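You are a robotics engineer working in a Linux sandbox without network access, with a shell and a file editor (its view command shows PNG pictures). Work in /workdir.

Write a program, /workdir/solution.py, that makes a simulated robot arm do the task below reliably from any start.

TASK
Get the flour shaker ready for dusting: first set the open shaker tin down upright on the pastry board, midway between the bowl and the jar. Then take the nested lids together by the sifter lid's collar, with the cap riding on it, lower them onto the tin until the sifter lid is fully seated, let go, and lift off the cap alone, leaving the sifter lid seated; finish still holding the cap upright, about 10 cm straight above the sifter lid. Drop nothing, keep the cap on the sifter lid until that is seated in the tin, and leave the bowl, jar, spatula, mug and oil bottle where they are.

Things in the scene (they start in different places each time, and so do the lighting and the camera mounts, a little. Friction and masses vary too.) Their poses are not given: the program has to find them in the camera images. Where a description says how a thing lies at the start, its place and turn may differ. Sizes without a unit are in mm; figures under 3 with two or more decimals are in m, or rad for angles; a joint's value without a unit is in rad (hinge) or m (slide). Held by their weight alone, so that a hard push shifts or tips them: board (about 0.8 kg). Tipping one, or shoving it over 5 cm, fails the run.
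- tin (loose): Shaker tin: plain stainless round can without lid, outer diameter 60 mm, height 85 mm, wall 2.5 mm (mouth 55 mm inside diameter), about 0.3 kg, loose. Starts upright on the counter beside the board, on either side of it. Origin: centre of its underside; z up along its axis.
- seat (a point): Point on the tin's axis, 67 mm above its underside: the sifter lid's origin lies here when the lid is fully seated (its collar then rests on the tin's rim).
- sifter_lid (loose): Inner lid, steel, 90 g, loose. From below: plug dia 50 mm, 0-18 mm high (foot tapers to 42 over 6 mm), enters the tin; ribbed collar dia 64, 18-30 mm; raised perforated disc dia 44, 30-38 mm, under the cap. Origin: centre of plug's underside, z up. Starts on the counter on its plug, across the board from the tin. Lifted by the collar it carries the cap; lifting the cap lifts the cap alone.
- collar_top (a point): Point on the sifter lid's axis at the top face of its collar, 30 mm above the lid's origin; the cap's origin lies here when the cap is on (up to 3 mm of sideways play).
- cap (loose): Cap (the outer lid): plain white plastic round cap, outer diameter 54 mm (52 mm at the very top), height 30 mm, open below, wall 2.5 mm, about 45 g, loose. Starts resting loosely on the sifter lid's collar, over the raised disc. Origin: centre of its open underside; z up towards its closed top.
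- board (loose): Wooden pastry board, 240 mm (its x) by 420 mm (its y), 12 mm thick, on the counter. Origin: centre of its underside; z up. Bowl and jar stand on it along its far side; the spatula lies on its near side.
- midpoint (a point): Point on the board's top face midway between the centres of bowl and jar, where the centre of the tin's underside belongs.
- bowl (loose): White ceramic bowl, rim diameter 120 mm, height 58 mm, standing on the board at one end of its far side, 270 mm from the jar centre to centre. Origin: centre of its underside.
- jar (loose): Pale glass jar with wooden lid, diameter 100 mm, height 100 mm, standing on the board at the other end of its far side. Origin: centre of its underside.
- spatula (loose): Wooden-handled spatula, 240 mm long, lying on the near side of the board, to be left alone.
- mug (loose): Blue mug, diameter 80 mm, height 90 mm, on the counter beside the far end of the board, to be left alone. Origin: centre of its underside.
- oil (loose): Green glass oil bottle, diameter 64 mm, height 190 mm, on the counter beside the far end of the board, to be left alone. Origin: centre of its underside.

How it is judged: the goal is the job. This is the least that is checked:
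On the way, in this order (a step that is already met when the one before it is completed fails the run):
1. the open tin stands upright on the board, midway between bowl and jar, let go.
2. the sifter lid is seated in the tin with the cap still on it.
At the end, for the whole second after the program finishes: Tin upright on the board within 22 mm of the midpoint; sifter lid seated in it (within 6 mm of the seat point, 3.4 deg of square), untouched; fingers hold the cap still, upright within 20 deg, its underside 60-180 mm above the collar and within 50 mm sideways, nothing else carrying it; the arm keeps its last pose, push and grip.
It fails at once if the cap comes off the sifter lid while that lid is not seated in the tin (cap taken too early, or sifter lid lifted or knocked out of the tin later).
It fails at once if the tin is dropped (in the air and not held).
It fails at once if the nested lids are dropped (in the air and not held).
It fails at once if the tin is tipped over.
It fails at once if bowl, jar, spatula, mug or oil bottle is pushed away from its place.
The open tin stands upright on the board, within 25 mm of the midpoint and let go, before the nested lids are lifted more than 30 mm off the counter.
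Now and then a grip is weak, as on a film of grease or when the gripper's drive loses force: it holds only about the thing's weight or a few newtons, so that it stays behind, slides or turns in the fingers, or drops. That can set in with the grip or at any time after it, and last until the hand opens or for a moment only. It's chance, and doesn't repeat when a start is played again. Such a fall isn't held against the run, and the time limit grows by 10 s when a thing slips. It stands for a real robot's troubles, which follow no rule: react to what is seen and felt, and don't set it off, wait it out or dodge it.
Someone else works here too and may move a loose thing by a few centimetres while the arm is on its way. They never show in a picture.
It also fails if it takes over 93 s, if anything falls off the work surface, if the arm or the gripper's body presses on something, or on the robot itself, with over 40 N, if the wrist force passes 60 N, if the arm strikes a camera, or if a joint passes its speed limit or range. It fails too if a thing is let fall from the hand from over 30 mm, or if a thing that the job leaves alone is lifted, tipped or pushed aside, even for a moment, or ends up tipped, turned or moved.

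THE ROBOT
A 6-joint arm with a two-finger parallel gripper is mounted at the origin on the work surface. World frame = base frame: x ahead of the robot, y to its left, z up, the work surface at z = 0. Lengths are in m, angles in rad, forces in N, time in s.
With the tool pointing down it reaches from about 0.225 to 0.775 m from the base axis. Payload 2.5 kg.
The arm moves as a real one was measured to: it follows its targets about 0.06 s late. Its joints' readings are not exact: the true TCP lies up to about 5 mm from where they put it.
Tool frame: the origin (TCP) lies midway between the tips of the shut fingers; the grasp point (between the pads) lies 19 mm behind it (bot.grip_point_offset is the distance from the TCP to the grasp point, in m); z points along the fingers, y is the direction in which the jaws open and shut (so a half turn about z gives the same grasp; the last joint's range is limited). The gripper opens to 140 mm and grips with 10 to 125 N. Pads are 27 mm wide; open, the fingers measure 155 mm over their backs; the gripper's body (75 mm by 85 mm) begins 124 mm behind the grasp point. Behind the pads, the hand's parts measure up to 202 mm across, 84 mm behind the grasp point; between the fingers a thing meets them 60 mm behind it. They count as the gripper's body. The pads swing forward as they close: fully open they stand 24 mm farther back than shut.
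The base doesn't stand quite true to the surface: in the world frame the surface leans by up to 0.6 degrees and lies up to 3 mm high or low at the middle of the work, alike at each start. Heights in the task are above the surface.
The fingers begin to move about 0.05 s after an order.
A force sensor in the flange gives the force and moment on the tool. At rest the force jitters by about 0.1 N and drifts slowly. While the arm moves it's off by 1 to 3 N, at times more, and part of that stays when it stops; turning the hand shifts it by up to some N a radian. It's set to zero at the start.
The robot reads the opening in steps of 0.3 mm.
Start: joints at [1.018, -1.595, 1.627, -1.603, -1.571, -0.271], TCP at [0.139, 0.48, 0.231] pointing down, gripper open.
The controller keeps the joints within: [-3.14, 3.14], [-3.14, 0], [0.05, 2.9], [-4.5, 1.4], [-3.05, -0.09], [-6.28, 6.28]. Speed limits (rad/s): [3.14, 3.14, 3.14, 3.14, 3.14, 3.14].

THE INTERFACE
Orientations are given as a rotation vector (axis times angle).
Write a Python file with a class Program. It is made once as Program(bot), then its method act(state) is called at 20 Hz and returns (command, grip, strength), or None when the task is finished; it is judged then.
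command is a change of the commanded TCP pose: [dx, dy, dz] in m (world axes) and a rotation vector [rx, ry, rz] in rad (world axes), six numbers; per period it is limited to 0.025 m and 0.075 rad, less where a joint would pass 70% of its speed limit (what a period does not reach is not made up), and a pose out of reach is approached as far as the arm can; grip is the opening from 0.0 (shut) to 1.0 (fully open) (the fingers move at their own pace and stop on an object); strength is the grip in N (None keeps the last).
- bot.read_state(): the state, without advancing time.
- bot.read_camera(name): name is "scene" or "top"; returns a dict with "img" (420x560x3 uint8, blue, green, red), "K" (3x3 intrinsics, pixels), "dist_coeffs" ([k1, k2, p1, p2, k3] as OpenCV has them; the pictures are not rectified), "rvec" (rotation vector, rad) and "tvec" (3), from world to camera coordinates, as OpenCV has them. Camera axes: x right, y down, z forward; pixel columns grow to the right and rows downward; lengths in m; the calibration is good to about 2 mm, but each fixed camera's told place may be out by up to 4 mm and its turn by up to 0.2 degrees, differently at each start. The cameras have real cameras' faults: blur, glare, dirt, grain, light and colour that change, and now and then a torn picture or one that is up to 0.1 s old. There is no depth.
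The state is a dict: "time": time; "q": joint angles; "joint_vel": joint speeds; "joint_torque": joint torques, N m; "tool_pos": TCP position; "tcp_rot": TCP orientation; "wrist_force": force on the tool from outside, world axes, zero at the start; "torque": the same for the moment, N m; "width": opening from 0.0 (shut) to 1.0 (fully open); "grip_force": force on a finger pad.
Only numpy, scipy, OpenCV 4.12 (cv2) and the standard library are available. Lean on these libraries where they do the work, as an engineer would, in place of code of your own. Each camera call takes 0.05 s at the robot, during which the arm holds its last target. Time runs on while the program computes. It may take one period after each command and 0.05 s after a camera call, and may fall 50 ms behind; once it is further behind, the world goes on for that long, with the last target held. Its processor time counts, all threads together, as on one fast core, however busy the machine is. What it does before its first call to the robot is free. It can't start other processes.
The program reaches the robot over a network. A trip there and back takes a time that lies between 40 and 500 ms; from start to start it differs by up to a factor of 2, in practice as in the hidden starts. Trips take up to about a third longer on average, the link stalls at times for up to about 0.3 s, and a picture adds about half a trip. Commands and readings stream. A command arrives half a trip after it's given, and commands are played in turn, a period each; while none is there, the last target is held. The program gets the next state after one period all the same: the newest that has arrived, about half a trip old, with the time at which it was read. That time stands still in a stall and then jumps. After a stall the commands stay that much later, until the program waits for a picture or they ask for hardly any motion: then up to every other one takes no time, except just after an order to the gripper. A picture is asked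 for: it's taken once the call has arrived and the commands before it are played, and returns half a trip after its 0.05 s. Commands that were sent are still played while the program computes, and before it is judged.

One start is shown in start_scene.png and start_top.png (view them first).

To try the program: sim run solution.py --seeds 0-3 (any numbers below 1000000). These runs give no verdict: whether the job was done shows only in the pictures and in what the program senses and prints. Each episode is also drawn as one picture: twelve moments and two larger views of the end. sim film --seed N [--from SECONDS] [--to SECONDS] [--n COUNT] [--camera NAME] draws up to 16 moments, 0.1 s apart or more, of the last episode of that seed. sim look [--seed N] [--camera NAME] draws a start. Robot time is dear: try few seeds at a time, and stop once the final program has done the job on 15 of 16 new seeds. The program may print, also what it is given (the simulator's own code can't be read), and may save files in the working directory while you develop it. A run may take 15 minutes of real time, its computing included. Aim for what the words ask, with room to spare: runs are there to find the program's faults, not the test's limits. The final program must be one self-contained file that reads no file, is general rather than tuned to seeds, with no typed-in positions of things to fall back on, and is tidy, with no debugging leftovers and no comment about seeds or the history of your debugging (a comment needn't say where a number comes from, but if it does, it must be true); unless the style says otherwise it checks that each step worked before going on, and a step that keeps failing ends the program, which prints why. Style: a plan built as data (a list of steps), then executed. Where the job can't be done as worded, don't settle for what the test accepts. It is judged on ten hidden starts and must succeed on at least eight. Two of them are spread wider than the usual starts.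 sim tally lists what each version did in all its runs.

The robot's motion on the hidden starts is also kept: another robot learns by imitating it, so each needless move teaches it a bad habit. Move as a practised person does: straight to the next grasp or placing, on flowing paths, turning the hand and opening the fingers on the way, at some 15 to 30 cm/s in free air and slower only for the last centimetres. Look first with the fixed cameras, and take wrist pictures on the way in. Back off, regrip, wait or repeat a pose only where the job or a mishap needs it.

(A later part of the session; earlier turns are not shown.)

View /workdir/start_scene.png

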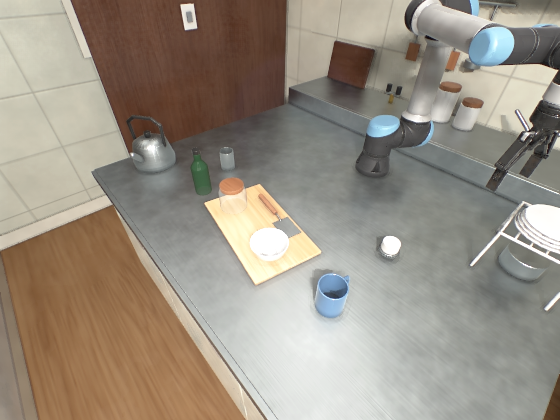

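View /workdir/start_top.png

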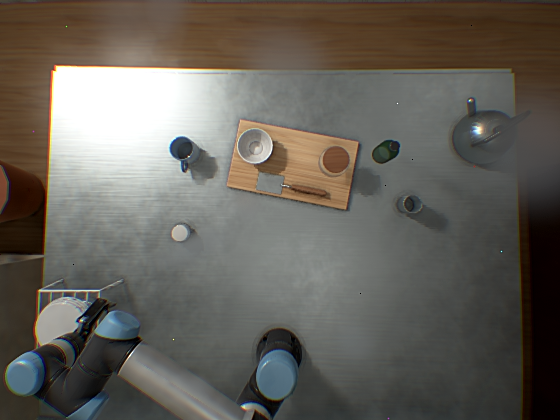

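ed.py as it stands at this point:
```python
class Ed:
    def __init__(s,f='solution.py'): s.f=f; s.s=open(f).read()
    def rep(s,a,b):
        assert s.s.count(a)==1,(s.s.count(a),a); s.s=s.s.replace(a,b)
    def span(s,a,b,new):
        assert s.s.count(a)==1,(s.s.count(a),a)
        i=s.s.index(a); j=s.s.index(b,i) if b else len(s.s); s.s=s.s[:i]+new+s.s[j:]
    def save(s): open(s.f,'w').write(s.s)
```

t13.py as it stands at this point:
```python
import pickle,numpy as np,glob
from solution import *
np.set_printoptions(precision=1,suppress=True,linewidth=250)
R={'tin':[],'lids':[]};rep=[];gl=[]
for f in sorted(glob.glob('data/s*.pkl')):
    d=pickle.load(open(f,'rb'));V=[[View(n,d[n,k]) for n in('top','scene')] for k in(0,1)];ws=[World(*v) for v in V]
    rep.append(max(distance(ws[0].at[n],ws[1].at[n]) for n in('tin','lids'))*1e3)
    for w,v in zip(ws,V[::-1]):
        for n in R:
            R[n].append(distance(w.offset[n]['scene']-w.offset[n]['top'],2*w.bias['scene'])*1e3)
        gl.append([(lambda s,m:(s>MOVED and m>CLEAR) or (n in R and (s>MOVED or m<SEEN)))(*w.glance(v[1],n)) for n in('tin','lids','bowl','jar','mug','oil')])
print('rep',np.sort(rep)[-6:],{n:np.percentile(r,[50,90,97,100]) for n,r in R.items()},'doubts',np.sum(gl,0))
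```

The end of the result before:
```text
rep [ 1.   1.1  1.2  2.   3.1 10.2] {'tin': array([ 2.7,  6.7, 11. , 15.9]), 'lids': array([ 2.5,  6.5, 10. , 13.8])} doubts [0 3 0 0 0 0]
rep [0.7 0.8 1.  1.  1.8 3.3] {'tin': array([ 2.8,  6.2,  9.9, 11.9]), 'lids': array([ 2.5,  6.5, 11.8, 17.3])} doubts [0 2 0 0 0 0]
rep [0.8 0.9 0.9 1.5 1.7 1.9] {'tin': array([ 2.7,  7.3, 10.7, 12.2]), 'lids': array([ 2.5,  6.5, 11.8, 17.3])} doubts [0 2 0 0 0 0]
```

```bash
cd /workdir; sed -n '1,/^class Program/p' solution.py; awk 'length>112' solution.py
```

```text
"""Set the shaker tin on the pastry board, seat the nested lids in it and lift off the cap.

Things are found by matching their projected outlines in the two fixed cameras. The job is the
list PLAN. Each step checks its result; if it did not work it raises Mishap with the steps to
take instead, and a step that keeps failing ends the program.
Units are m, rad, N and s. Heights are above the counter; "yaw" is the heading of the jaws.
"""
import itertools
from collections import Counter, namedtuple

import cv2
import numpy as np
from scipy import ndimage
from scipy.interpolate import BSpline
from scipy.spatial.transform import Rotation

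Step = namedtuple("Step", "action thing")
PLAN = [
    Step("survey", "scene"),
    Step("reach", "tin"),
    Step("sight", "tin"),
    Step("grasp", "tin"),
    Step("carry", "tin"),
    Step("set_down", "tin"),
    Step("reach", "lids"),
    Step("sight", "lids"),
    Step("grasp", "lids"),
    Step("carry", "lids"),
    Step("seat", "lids"),
    Step("grasp", "cap"),
    Step("present", "cap"),
]
MAX_TRIES = 4


def plan_from(action, thing):
    return PLAN[PLAN.index(Step(action, thing)):]


def regrasp(thing):
    return [Step("find", thing), *plan_from("grasp", thing)]


def put_back_and(steps, thing):
    return [Step("put_back", thing), *steps]


class Mishap(Exception):
    """A step did not work. `steps` replace the rest of the plan; without any the program ends."""

    def __init__(self, why, steps=()):
        super().__init__(why)
        self.steps = steps


# ---------------------------------------------------------------- the things

BOARD_SIZE = np.array([0.240, 0.420])
BOARD_H = 0.012
BOWL_TO_JAR = 0.270
TIN_H = 0.085
PLUG_H = 0.018
COLLAR_TOP = 0.030
CAP_H = 0.030
SEAT = BOARD_H + TIN_H - PLUG_H     # height of the seated sifter lid
CAP_LIFT = 0.100

# Outlines: (part, radius, height...). A part is the edges of a wall, at the sides given in WALLS,
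# or an arc of a circle, given in ARCS in half turns from the direction of the camera.
WALLS = {"side": (1, -1), "right side": (1,)}
ARCS = {"rim": (0, 2), "front": (-0.5, 0.5), "back": (0.5, 1.5), "floor": (0.7, 1.3),
        "right front": (-0.2, 0.5), "right back": (0.5, 1.2)}
MUG = [("rim", 0.040, 0.090), ("front", 0.040, 0.0), ("side", 0.040, 0.0, 0.090)]
OIL = [("front", 0.032, 0.0), ("side", 0.032, 0.0, 0.115), ("back", 0.014, 0.190)]
BOWL = [("rim", 0.060, 0.058)]
OUTLINES = {
    "top": {
        "mug": MUG, "oil": OIL, "bowl": BOWL,
        "jar": [("rim", 0.043, 0.100)],
        "tin": [("rim", 0.028, TIN_H), ("floor", 0.0275, 0.003), ("side", 0.030, 0.0, TIN_H)],
        "cap": [("rim", 0.0265, CAP_H)],
    },
    "scene": {
        "mug": MUG, "oil": OIL, "bowl": BOWL,
        "jar": [("back", 0.043, 0.100), ("front", 0.043, 0.088)],
        "tin": [("rim", 0.0275, TIN_H), ("side", 0.030, 0.0, TIN_H)],
        "cap": [("back", 0.0265, CAP_H), ("side", 0.027, 0.0, CAP_H), ("front", 0.027, 0.0)],
        # What is left to see of them when the hand is there; the bright cap looks a little wide.
        "near tin": [("front", 0.027, TIN_H), ("side", 0.030, 0.020, TIN_H)],
        "near cap": [("right back", 0.0275, CAP_H), ("right side", 0.0282, 0.0, CAP_H),
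                     ("right front", 0.0282, 0.0)],
    },
}
for outlines in OUTLINES.values():      # the nested lids are recognised by their cap
    outlines["lids"] = [(part, r, *np.add(z, COLLAR_TOP)) for part, r, *z in outlines["cap"]]
# Heights on a thing's axis at which its colour is sampled.
COLOUR_AT = {"mug": (0.03, 0.06, 0.09), "oil": (0.03, 0.07, 0.11), "lids": (0.052, 0.060)}
# Room taken up, as upright cylinders (radius, height). The mug's wider one is for its handle.
BULK = {
    "tin": [(0.030, TIN_H)], "lids": [(0.032, 0.060)], "cap": [(0.027, CAP_H)],
    "bowl": [(0.060, 0.058)], "jar": [(0.050, 0.100)],
    "mug": [(0.040, 0.090), (0.070, 0.078)], "oil": [(0.032, 0.145), (0.018, 0.190)],
}

# hang: TCP above the thing's underside. top: the thing's height. width: the opening read while
# it is held. close: the opening ordered; on the collar it stays wider than the cap, so that a
# collar that slips away cannot leave the cap pinched. sag: room left under it in case it slides.
Hold = namedtuple("Hold", "hang top width close sag")
HOLDS = {
    "tin": Hold(hang=0.036, top=TIN_H, width=0.059, close=0.050, sag=0.025),
    "lids": Hold(hang=0.013, top=COLLAR_TOP + CAP_H, width=0.063, close=0.057, sag=0.005),
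    "cap": Hold(hang=0.003, top=CAP_H, width=0.053, close=0.044, sag=0.005),
}

# ---------------------------------------------------------------- the cell

PERIOD = 0.05
FULL_OPENING = 0.140
COUNTER_FELT = 0.0044   # TCP height read when the shut fingers touch the counter
COUNTER_SEEN = 0.003    # height of the counter in the cameras' frame
WORK_X = (0.22, 0.84)
WORK_Y = (-0.60, 0.60)
REACH = (0.25, 0.78)
STRENGTH = 11.0         # so light that a thing slides in the pads before the wrist is overloaded
FAST, NEAR, SLOW = 0.28, 0.10, 0.035
ACCELERATION = 0.7
TURN_RATE = 1.1
CLEARANCE = 0.030
HOVER = 0.020
JAWS_TO_SIGHT = np.radians(55)      # jaws turned this far from the scene camera leave it a view
SEEN, CLEAR = 0.33, 0.50            # outline matches: a sighting, and one beyond doubt
MOVED = 0.008                       # smaller changes of place are taken for errors of sight
OFF_PLACE = 0.014                   # a tin farther than this from its place is set down again


def heading(angle):
    return np.array([np.cos(angle), np.sin(angle)])


def turned(angle):
    return np.column_stack([heading(angle), heading(angle + np.pi / 2)])


def distance(a, b):
    return np.linalg.norm(np.asarray(a) - b, axis=-1)


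def grid(*axes):
    return np.stack(np.meshgrid(*axes, indexing="ij"), -1).reshape(-1, len(axes))


def disc(centre, radius, step):
    ticks = np.arange(-radius, radius + step / 2, step)
    points = grid(ticks, ticks)
    return centre + points[distance(points, 0) <= radius + 1e-6]


# ---------------------------------------------------------------- seeing

def polylines(outline, n):
    """An outline as curves (towards the camera, across, up), n segments to a half circle."""
    for part, radius, *z in outline:
        if part in WALLS:
            up = np.linspace(*z, n // 2 + 1)
            for side in WALLS[part]:
                yield np.float32([0 * up, 0 * up + side * radius, up])
        else:
            first, last = ARCS[part]
            t = np.pi * np.linspace(first, last, int(n * (last - first)) + 1)
            yield np.float32([radius * np.cos(t), radius * np.sin(t), 0 * t + z[0]])


class View:
    """A rectified picture with its camera model and its field of edge directions."""

    def __init__(self, camera, shot):
        self.camera = camera
        K = np.asarray(shot["K"], float)
        R = cv2.Rodrigues(np.asarray(shot["rvec"], float))[0]
        t = np.asarray(shot["tvec"], float).ravel() + R[:, 2] * COUNTER_SEEN
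        self.eye = np.float32(-R.T @ t)
        self.matrix = np.float32(K @ np.column_stack([R, t]))
        self.img = cv2.undistort(shot["img"], K, np.asarray(shot["dist_coeffs"], float))
        smooth = cv2.GaussianBlur(np.sqrt(np.float32(self.img) + 8), (0, 0), 0.7)
        gx, gy = cv2.Scharr(smooth, -1, 1, 0), cv2.Scharr(smooth, -1, 0, 1)
        xx, yy, xy = (cv2.transform(g, np.ones((1, 3))) for g in (gx * gx, gy * gy, gx * gy))
        tensor = cv2.GaussianBlur(cv2.merge([xx - yy, 2 * xy, xx + yy]), (0, 0), 0.6)
        grain = np.median(tensor[::4, ::4, 2])
        self.edges = tensor[..., :2] / (tensor[..., 2:] + 3 * grain + 30)

    def project(self, x, y, z):
        u, v, w = (row[0] * x + row[1] * y + (row[2] * z + row[3]) for row in self.matrix)
        return np.float32(u / w), np.float32(v / w)

    def bearing(self, place):
        """The heading from a place to the camera."""
        return np.arctan2(self.eye[1] - place[1], self.eye[0] - place[0])

    def sample(self, image, xs, ys, z):
        """A plan view of `image` at height z."""
        x, y = np.meshgrid(xs, ys, indexing="ij")
        return cv2.remap(image, *self.project(x, y, z), cv2.INTER_LINEAR)

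    def match(self, thing, places, base, n=8):
        """For each place, how well (up to 1) the picture's edges follow the thing's outline."""
        places = np.float32(places)
        towards = self.eye[:2] - places
        towards /= np.linalg.norm(towards, axis=1, keepdims=True) + 1e-6
        x, y, c, s = places[:, :1], places[:, 1:], towards[:, :1], towards[:, 1:]
        base = np.float32(base).reshape(-1, 1)
        total = length = 0
        for a, b, z in polylines(OUTLINES[self.camera][thing], n):
            u, v = self.project(x + c * a - s * b, y + s * a + c * b, z + base)
            du, dv = np.diff(u), np.diff(v)
            ds = np.hypot(du, dv) + 1e-6
            edge = cv2.remap(self.edges, u[:, 1:] - du / 2, v[:, 1:] - dv / 2, cv2.INTER_LINEAR)
            along = edge[..., 0] * (dv * dv - du * du) - edge[..., 1] * 2 * du * dv
            total = total + (along / ds).sum(1)
            length = length + ds.sum(1)
        return total / length

    def fit(self, thing, guess, base, radius=0.012):
        """The best matching place near a guess, and its match."""
        for reach, step in ((radius, max(0.0015, radius / 20)), (0.003, 0.0004)):
            places = disc(guess, reach, step)
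            match = self.match(thing, places, base, 16)
            guess = places[match.argmax()]
        return guess, float(match.max())

    def fit_held(self, name, centre, yaw, base, spread):
        """Where a held thing is, as (offset from `centre`, how far it sank below `base`, match).

        `spread` is the likely size of the offset along the jaws, across them and downwards.
        """
        hold = HOLDS[name]
        outline, rise = ("near tin", 0.0) if name == "tin" else ("near cap", hold.top - CAP_H)
        trials = grid(np.linspace(-2.5, 2.5, 11) * spread[0], np.linspace(-2.5, 2.5, 33) * spread[1],
                      np.arange(0, hold.top - hold.hang, 0.0015))
        offsets = trials[:, :2] @ turned(yaw).T
        match = self.match(outline, centre + offsets, base + rise - trials[:, 2], 16)
        unlikely = ((trials[:, :2] / spread[:2]) ** 2).sum(1) + trials[:, 2] / spread[2]
        best = (match - 0.02 * unlikely).argmax()
        return offsets[best], trials[best, 2], match[best]

    def colours(self):
        """Maps of how much each pixel has a thing's colour, taking the counter as grey."""
        counter = self.sample(self.img, np.arange(*WORK_X, 0.01), np.arange(*WORK_Y, 0.01), 0.0)
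        counter = counter.reshape(-1, 3) + 8.0
        counter = counter[counter.max(1) <= max(250, np.percentile(counter.max(1), 10))]
        balance = np.float32(np.median(counter / counter.mean(1, keepdims=True), 0))
        b, g, r = cv2.split(np.log((cv2.GaussianBlur(np.float32(self.img), (0, 0), 1.2) + 8) / balance))
        around = cv2.medianBlur(cv2.cvtColor(self.img, cv2.COLOR_BGR2GRAY), 41)
        brighter = np.minimum(np.minimum(b, g), r) - np.log(np.float32(around) + 8)
        return {"board": r - b,
                "mug": np.clip((b - r) / 0.5, 0, 1),
                "oil": np.clip((g - np.maximum(b, r)) / 0.25, 0, 1),
                "lids": np.clip(brighter / 0.4, -0.5, 1)}


class World:
    """Where the things stand (`at`, `base`), and how far aside each camera shows them (`offset`)."""

    def __init__(self, top, scene):
        views = (top, scene)
        self.scene = scene
        self.at, self.base, self.offset = {}, {}, {}
        colours = [view.colours() for view in views]
        self.find_board(top, colours[0]["board"])
        rough = self.find_things(views, colours)
        # The two calibrations disagree a little; each camera is given half the difference.
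        half = np.median([scene.fit(name, *where)[0] - top.fit(name, *where)[0]
                          for name, where in rough.items()], axis=0) / 2
        self.bias = {"top": -half, "scene": half}
        for name, where in rough.items():
            if max(self.locate(views, name, *where)) < SEEN:
                raise Mishap(f"cannot see the {name}", PLAN)

    def find_board(self, top, wood):
        step = 0.003
        plan = top.sample(wood, np.arange(*WORK_X, step), np.arange(*WORK_Y, step), BOARD_H)
        mask = np.uint8(plan > np.percentile(plan, 95) / 2)
        mask = cv2.morphologyEx(mask, cv2.MORPH_OPEN, np.ones((3, 3), np.uint8))
        blobs = cv2.findContours(mask, cv2.RETR_EXTERNAL, cv2.CHAIN_APPROX_SIMPLE)[0]
        if blobs:
            box = cv2.boxPoints(cv2.minAreaRect(max(blobs, key=cv2.contourArea)))
            box = box[:, ::-1] * step + (WORK_X[0], WORK_Y[0])
            sides = sorted((box[1] - box[0], box[2] - box[1]), key=np.linalg.norm)
            if np.abs(distance(sides, 0) - BOARD_SIZE).max() < 0.05:
                self.board, self.board_yaw = box.mean(0), np.arctan(sides[0][1] / sides[0][0])
                return
        raise Mishap("cannot see the board", PLAN)

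    def on_board(self, places):
        """Places in the board's frame, and how far outside its edge they lie."""
        local = (places - self.board) @ turned(self.board_yaw)
        return local, (np.abs(local) - BOARD_SIZE / 2).max(-1)

    def find_things(self, views, colours):
        """Rough (place, base) of each thing, from its outline and colour in both pictures."""
        xs, ys = np.arange(*WORK_X, 0.005), np.arange(*WORK_Y, 0.005)
        places = grid(xs, ys)
        local, outside = self.on_board(places)
        colour = {name: np.mean([view.sample(maps[name], xs, ys, z).ravel()
                                 for view, maps in zip(views, colours) for z in heights], axis=0)
                  for name, heights in COLOUR_AT.items()}

        def best(name, allowed, base=0.0, bonus=0.0):
            if not allowed.any():
                raise Mishap(f"cannot see the {name}", PLAN)
            score = bonus
            for view in views:
                match = np.zeros(len(places))
                match[allowed] = view.match(name, places[allowed], base)
                nearby = ndimage.maximum_filter(match.reshape(len(xs), -1), 3).ravel()
                score = score + (match + nearby) / 4
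            score = np.where(allowed, score, -1)
            return score.max(), (places[score.argmax()], base)

        found = {}
        free = outside > 0.015
        for name in ("mug", "oil"):
            tinted = colour[name] > 0.4 * colour[name][free].max()
            _, found[name] = best(name, free & tinted, bonus=colour[name] / 2)
            free &= distance(places, found[name][0]) > 0.06
        free &= distance(places, 0) < REACH[1]
        ways = [(best("tin", free & (side * local[:, 1] > 0), bonus=-np.maximum(colour["lids"], 0) / 4),
                 best("lids", free & (side * local[:, 1] < 0), bonus=colour["lids"] / 3))
                for side in (-1, 1)]
        (_, found["tin"]), (_, found["lids"]) = max(ways, key=lambda way: way[0][0] + way[1][0])
        ends = (outside < -0.03) & (np.abs(local[:, 1]) > 0.08)
        _, found["bowl"] = best("bowl", ends, BOARD_H)
        opposite = np.abs(distance(places, found["bowl"][0]) - BOWL_TO_JAR) < 0.02
        _, found["jar"] = best("jar", ends & opposite, BOARD_H)
        return found

    def put(self, name, place, base):
        self.at[name], self.base[name], self.offset[name] = np.array(place), base, dict(self.bias)

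    def locate(self, views, name, guess, base):
        """Place a thing by both cameras, trusting each as far as it sees well; returns the matches."""
        places = disc(guess, 0.015, 0.0015)
        agreed = sum(view.match(name, places + self.bias[view.camera], base, 16) for view in views)
        guess = places[agreed.argmax()]
        fits = [view.fit(name, guess + self.bias[view.camera], base, 0.0045 if view.camera == "top" else 0.012)
                for view in views]
        total, weighted = np.zeros((2, 2)), np.zeros(2)
        for view, (place, match) in zip(views, fits):
            axes = turned(view.bearing(place))
            depth = 0.3 if view.camera == "scene" else 1.0
            weight = max(match, 0.01) ** 3 * axes @ np.diag([depth, 1.0]) @ axes.T
            total += weight
            weighted += weight @ (place - self.bias[view.camera])
        self.put(name, np.linalg.solve(total, weighted), base)
        for view, (place, match) in zip(views, fits):
            if match > CLEAR:
                self.offset[name][view.camera] = place - self.at[name]
        return [match for _, match in fits]

    def glance(self, view, name):
        """How far from its place one picture shows a thing, and how well."""
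        expected = self.at[name] + self.offset[name][view.camera]
        place, match = view.fit(name, expected, self.base[name], 0.05)
        return distance(place, expected), match

    def track(self, views, name, radius):
        """Find a thing again, on the counter or the board, near its last place."""
        places = disc(self.at[name], radius, max(0.003, radius / 50))
        for other in self.at.keys() - {name}:
            places = places[distance(places, self.at[other]) > BULK[other][0][0] + 0.02]
        bases = np.where(self.on_board(places)[1] < 0, BOARD_H, 0.0)
        matches = np.array([view.match(name, places + self.offset[name][view.camera], bases)
                            for view in views])
        best = (np.maximum(matches, 0) ** 2).sum(0).argmax()
        match = matches[:, best]
        if match.max() > CLEAR or match.min() > SEEN:
            self.locate(views, name, places[best], bases[best])
            return True
        return match.max() > SEEN and distance(places[best], self.at[name]) < MOVED

    def best_yaw(self, place):
        return self.scene.bearing(place) - JAWS_TO_SIGHT

    def midpoint(self):
        return (self.at["bowl"] + self.at["jar"]) / 2

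    def obstacles(self, without=()):
        """Rows (x, y, radius, top). A row of discs covers the spatula's side of the board."""
        rows = [(*self.at[name], radius, self.base[name] + height)
                for name in self.at if name not in without for radius, height in BULK[name]]
        for y in np.linspace(-0.14, 0.14, 5):
            rows.append((*(self.board + turned(self.board_yaw) @ (-0.08, y)), 0.05, 0.038))
        return np.array(rows)


# ---------------------------------------------------------------- planning

def hand_shape(opening, hang=None):
    """The hand, and what it holds, as rows (offset along the jaws, radius, underside above the TCP)."""
    rows = [(0.0, 0.055, 0.140)]
    for out, radius, bottom in ((0.002, 0.015, 0.0), (0.010, 0.018, 0.040), (0.014, 0.022, 0.075)):
        rows += [(side * (opening / 2 + out), radius, bottom) for side in (-1, 1)]
    if hang is not None:
        rows.append((0.0, 0.033, -hang))
    return np.array(rows)


def gaps(points, yaws, hand, obstacles):
    """The gap between the hand and each obstacle (columns) at each pose (rows)."""
    x = points[:, :1] + np.cos(yaws)[:, None] * hand[:, 0]
    y = points[:, 1:2] + np.sin(yaws)[:, None] * hand[:, 0]
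    aside = np.hypot(x[..., None] - obstacles[:, 0], y[..., None] - obstacles[:, 1])
    aside -= hand[:, 1:2] + obstacles[:, 2]
    above = (points[:, 2:] + hand[:, 2])[..., None] - obstacles[:, 3]
    return np.maximum(aside, above).min(1)


def choose_grip(point, diameter, obstacles, best_yaw):
    """The yaw and opening for a grasp: first clear of the neighbours, then wide and near best_yaw."""
    yaws = best_yaw + np.radians(np.arange(-90, 91, 3))
    options = []
    for room in (0.040, 0.032, 0.024):
        gap = gaps(np.tile(point, (len(yaws), 1)), yaws, hand_shape(diameter + room), obstacles).min(1)
        cost = np.maximum(0.025 - gap, 0) + 0.004 * np.abs(yaws - best_yaw) - 0.3 * room
        options.append((cost.min(), yaws[cost.argmin()], diameter + room))
    return min(options)[1:]


def blend(fraction):
    t = np.clip(fraction, 0, 1)
    return t * t * (3 - 2 * t)


def arc(start, end, hand, obstacles, leave=0.02):
    """Poses (x, y, z, yaw) on a short, low curve that rises by `leave`, clears all and arrives downwards."""
    if distance(start[:2], end[:2]) < 0.002 and abs(start[3] - end[3]) < 0.05:
        return line(start, end)
    knots = [0, 0, 0, 0, 1 / 3, 2 / 3, 1, 1, 1, 1]
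    coarse, fine = (BSpline(knots, np.eye(6), 3)(np.linspace(0, 1, n)) for n in (36, 200))
    a, b = start[:3], end[:3]
    across = np.cross(b - a, (0, 0, 1))

    def poses(basis, control):
        points = basis @ control
        travelled = np.r_[0, np.cumsum(distance(points[1:], points[:-1]))]
        return np.column_stack([points, start[3] + (end[3] - start[3]) * blend(travelled / travelled[-1])])

    best = (np.inf, None)
    for lift, swing, steep in itertools.product(np.arange(0.0, 0.2, 0.02), (0, -0.12, 0.12, -0.25, 0.25), (0.6, 1.0)):
        level = max(a[2] + leave, b[2] + 0.02) + lift
        control = np.array([a, a, a + 0.25 * (b - a) + swing * across, a + 0.75 * (b - a) + swing * across, b, b])
        control[2:4, 2] = level
        control[[1, 4], 2] += steep * (level - control[[1, 4], 2])
        path = poses(coarse, control)
        steps = distance(path[1:, :3], path[:-1, :3])
        cost = steps.sum() + 0.3 * level
        if cost < best[0]:
            # Where an end lies close to a thing, the clearance wanted grows from what is there.
            gap = gaps(path[:, :3], path[:, 3], hand, obstacles)
            along = np.r_[0, np.cumsum(steps)][:, None]
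            wanted = np.minimum(gap[0] + 0.3 * along, gap[-1] + 0.3 * (along[-1] - along))
            radius = distance(path[:, :2], 0)
            lack = np.max([(np.minimum(wanted, CLEARANCE) - gap).max(1),
                           REACH[0] - radius, radius - REACH[1], 0 * radius], axis=0)
            cost += 8000 * (lack[1:] ** 2 * steps).sum() + 200 * lack.max() ** 2
            if cost < best[0]:
                best = (cost, control)
    path = poses(fine, best[1])
    gap = gaps(path[:, :3], path[:, 3], hand, obstacles)
    if (gap.min(0) < np.minimum(gap[[0, -1]].min(0) - 0.005, 0.0)).any():
        raise Mishap("there is no clear way for the hand")
    return path


def line(start, end):
    return np.linspace(start, end, 40)


def raised(pose, height):
    return pose + (0, 0, height, 0)


def at_least(pose, height):
    return raised(pose, max(height - pose[2], 0))


def timed(*legs):
    """One pose per period along legs (poses, top speed), from rest to rest without a stop between."""
    path = np.vstack([poses for poses, _ in legs])
    limit = np.concatenate([np.full(len(poses), speed) for poses, speed in legs])
    keep = np.r_[True, distance(path[1:], path[:-1]) > 1e-7]
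    path, limit = path[keep], limit[keep]
    if len(path) < 3:
        return path[-1:]
    moves = np.diff(path, axis=0)
    ds = np.maximum(distance(moves[:, :3], 0), np.abs(moves[:, 3]) * limit[1:] / TURN_RATE)
    bend = distance(np.diff(moves[:, :3] / ds[:, None], axis=0), 0) / ds[1:]
    speed = np.r_[0, np.minimum(limit[1:-1], np.sqrt(1.5 * ACCELERATION / (bend + 1e-6))), 0]
    along = np.r_[0, np.cumsum(ds)]
    speed = np.sqrt((speed ** 2 + 2 * ACCELERATION * np.abs(along[:, None] - along)).min(1))
    times = np.r_[0, np.cumsum(2 * ds / (speed[1:] + speed[:-1]))]
    ticks = np.interp(np.arange(0, times[-1] + 2 * PERIOD, PERIOD), times, along)
    ticks = ndimage.uniform_filter1d(ticks, 3, mode="nearest")
    return np.column_stack([np.interp(ticks, along, column) for column in path.T])


# ---------------------------------------------------------------- acting

class Program:
    for lift, swing, steep in itertools.product(np.arange(0.0, 0.2, 0.02), (0, -0.12, 0.12, -0.25, 0.25), (0.6, 1.0)):
        control = np.array([a, a, a + 0.25 * (b - a) + swing * across, a + 0.75 * (b - a) + swing * across, b, b])
```

```bash
cd /workdir; python3 - <<'E'
from ed import Ed
e=Ed()
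e.span('''        mask = np.uint8(plan > np.percentile''','''    def on_board''','''        for share in (0.5, 0.35, 0.65):
            mask = np.uint8(plan > share * np.percentile(plan, 95))
            mask = cv2.morphologyEx(mask, cv2.MORPH_OPEN, np.ones((3, 3), np.uint8))
            for blob in cv2.findContours(mask, cv2.RETR_EXTERNAL, cv2.CHAIN_APPROX_SIMPLE)[0]:
                box = cv2.boxPoints(cv2.minAreaRect(blob))[:, ::-1] * step + (WORK_X[0], WORK_Y[0])
                sides = sorted((box[1] - box[0], box[2] - box[1]), key=np.linalg.norm)
                if np.abs(distance(sides, 0) - BOARD_SIZE).max() < 0.04:
                    self.board, self.board_yaw = box.mean(0), np.arctan(sides[0][1] / sides[0][0])
                    return
        raise Mishap("cannot see the board", PLAN)

''')
e.rep('''    for lift, swing, steep in itertools.product(np.arange(0.0, 0.2, 0.02), (0, -0.12, 0.12, -0.25, 0.25), (0.6, 1.0)):
''','''    lifts, swings = np.arange(0.0, 0.2, 0.02), (0, -0.12, 0.12, -0.25, 0.25)
    for lift, swing, steep in itertools.product(lifts, swings, (0.6, 1.0)):
''')
e.rep('''        control = np.array([a, a, a + 0.25 * (b - a) + swing * across, a + 0.75 * (b - a) + swing * across, b, b])
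        control[2:4, 2] = level''','''        control = a + np.outer((0, 0, 0.25, 0.75, 1, 1), b - a)
        control[2:4] += swing * across
        control[2:4, 2] = level''')
e.rep('''    def find_board(self, top, wood):
''','''    def find_board(self, top, wood):
        """The board is the wood-coloured rectangle of the right size."""
''')
e.save()
E
python3 t13.py; python3 t8.py; md5sum solution.py; sim run solution.py --seeds 500-507 | sed 's/(forces smoothed.*limit)//'
```

```text
rep [0.7 0.8 1.  1.  1.8 3.3] {'tin': array([ 2.8,  6.2,  9.9, 11.9]), 'lids': array([ 2.5,  6.5, 11.8, 17.3])} doubts [0 2 0 0 0 0]
grasp reach carry z1 z2 open dyaw t rmin
[[0.008 0.007 0.002 0.117 0.137 0.099 0.    0.003 0.244]
 [0.023 0.007 0.013 0.117 0.138 0.099 0.    0.004 0.268]
 [0.026 0.008 0.02  0.117 0.138 0.099 0.    0.004 0.306]
 [0.067 0.01  0.02  0.227 0.149 0.101 0.    0.004 0.5  ]
 [0.147 0.02  0.029 0.227 0.178 0.103 0.419 0.005 0.589]
 [0.295 0.02  0.032 0.278 0.298 0.103 1.309 0.011 0.67 ]]
c88814b825a345db7137a85acda1dad8  solution.py
seed 500: ran (33.12 s, 0.07 s of it while the program computed)
  peaks : {'wrist_N': 12.89, 'joint_speed': 0.36}; upsets: ['tin was moved 22 mm at 4.1 s']
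  printed:
    8.3 s, carry tin: the tin slipped out of the fingers
    Done: the sifter lid is seated in the tin and the cap is held above it.
seed 501: ran (22.89 s, 0.08 s of it while the program computed)
  peaks : {'wrist_N': 15.35, 'joint_speed': 0.29}
  printed:
    Done: the sifter lid is seated in the tin and the cap is held above it.
seed 502: ran (31.0 s, 0.07 s of it while the program computed)
  peaks : {'wrist_N': 12.77, 'joint_speed': 0.32}; upsets: ['tin was moved 20 mm at 3.9 s']
  printed:
    17.0 s, carry lids: the lids slipped out of the fingers
    Done: the sifter lid is seated in the tin and the cap is held above it.
seed 503: ran (22.32 s, 0.08 s of it while the program computed)
  peaks : {'wrist_N': 13.42, 'joint_speed': 0.26}
  printed:
    Done: the sifter lid is seated in the tin and the cap is held above it.
seed 504: ran (27.33 s, 0.07 s of it while the program computed)
  peaks : {'wrist_N': 14.94, 'joint_speed': 0.39}
  printed:
    21.5 s, present cap: the cap slipped out of the fingers
    Done: the sifter lid is seated in the tin and the cap is held above it.
seed 505: ran (22.92 s, 0.07 s of it while the program computed)
  peaks : {'wrist_N': 11.84, 'joint_speed': 0.37}
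  printed:
    Done: the sifter lid is seated in the tin and the cap is held above it.
seed 506: ran (26.63 s, 0.08 s of it while the program computed)
  peaks : {'wrist_N': 15.49, 'joint_speed': 0.36}; upsets: ['tin was moved 34 mm at 2.4 s']
  printed:
    Done: the sifter lid is seated in the tin and the cap is held above it.
seed 507: ran (24.18 s, 0.07 s of it while the program computed)
  peaks : {'wrist_N': 11.76, 'joint_speed': 0.38}
  printed:
    Done: the sifter lid is seated in the tin and the cap is held above it.
seed 500 drawn, picture: /workdir/pics/film_130_500.png
seed 501 drawn, picture: /workdir/pics/film_130_501.png
seed 502 drawn, picture: /workdir/pics/film_130_502.png
seed 503 drawn, picture: /workdir/pics/film_130_503.png
seed 504 drawn, picture: /workdir/pics/film_130_504.png
seed 505 drawn, picture: /workdir/pics/film_130_505.png
seed 506 drawn, picture: /workdir/pics/film_130_506.png
seed 507 drawn, picture: /workdir/pics/film_130_507.png
8 run
```

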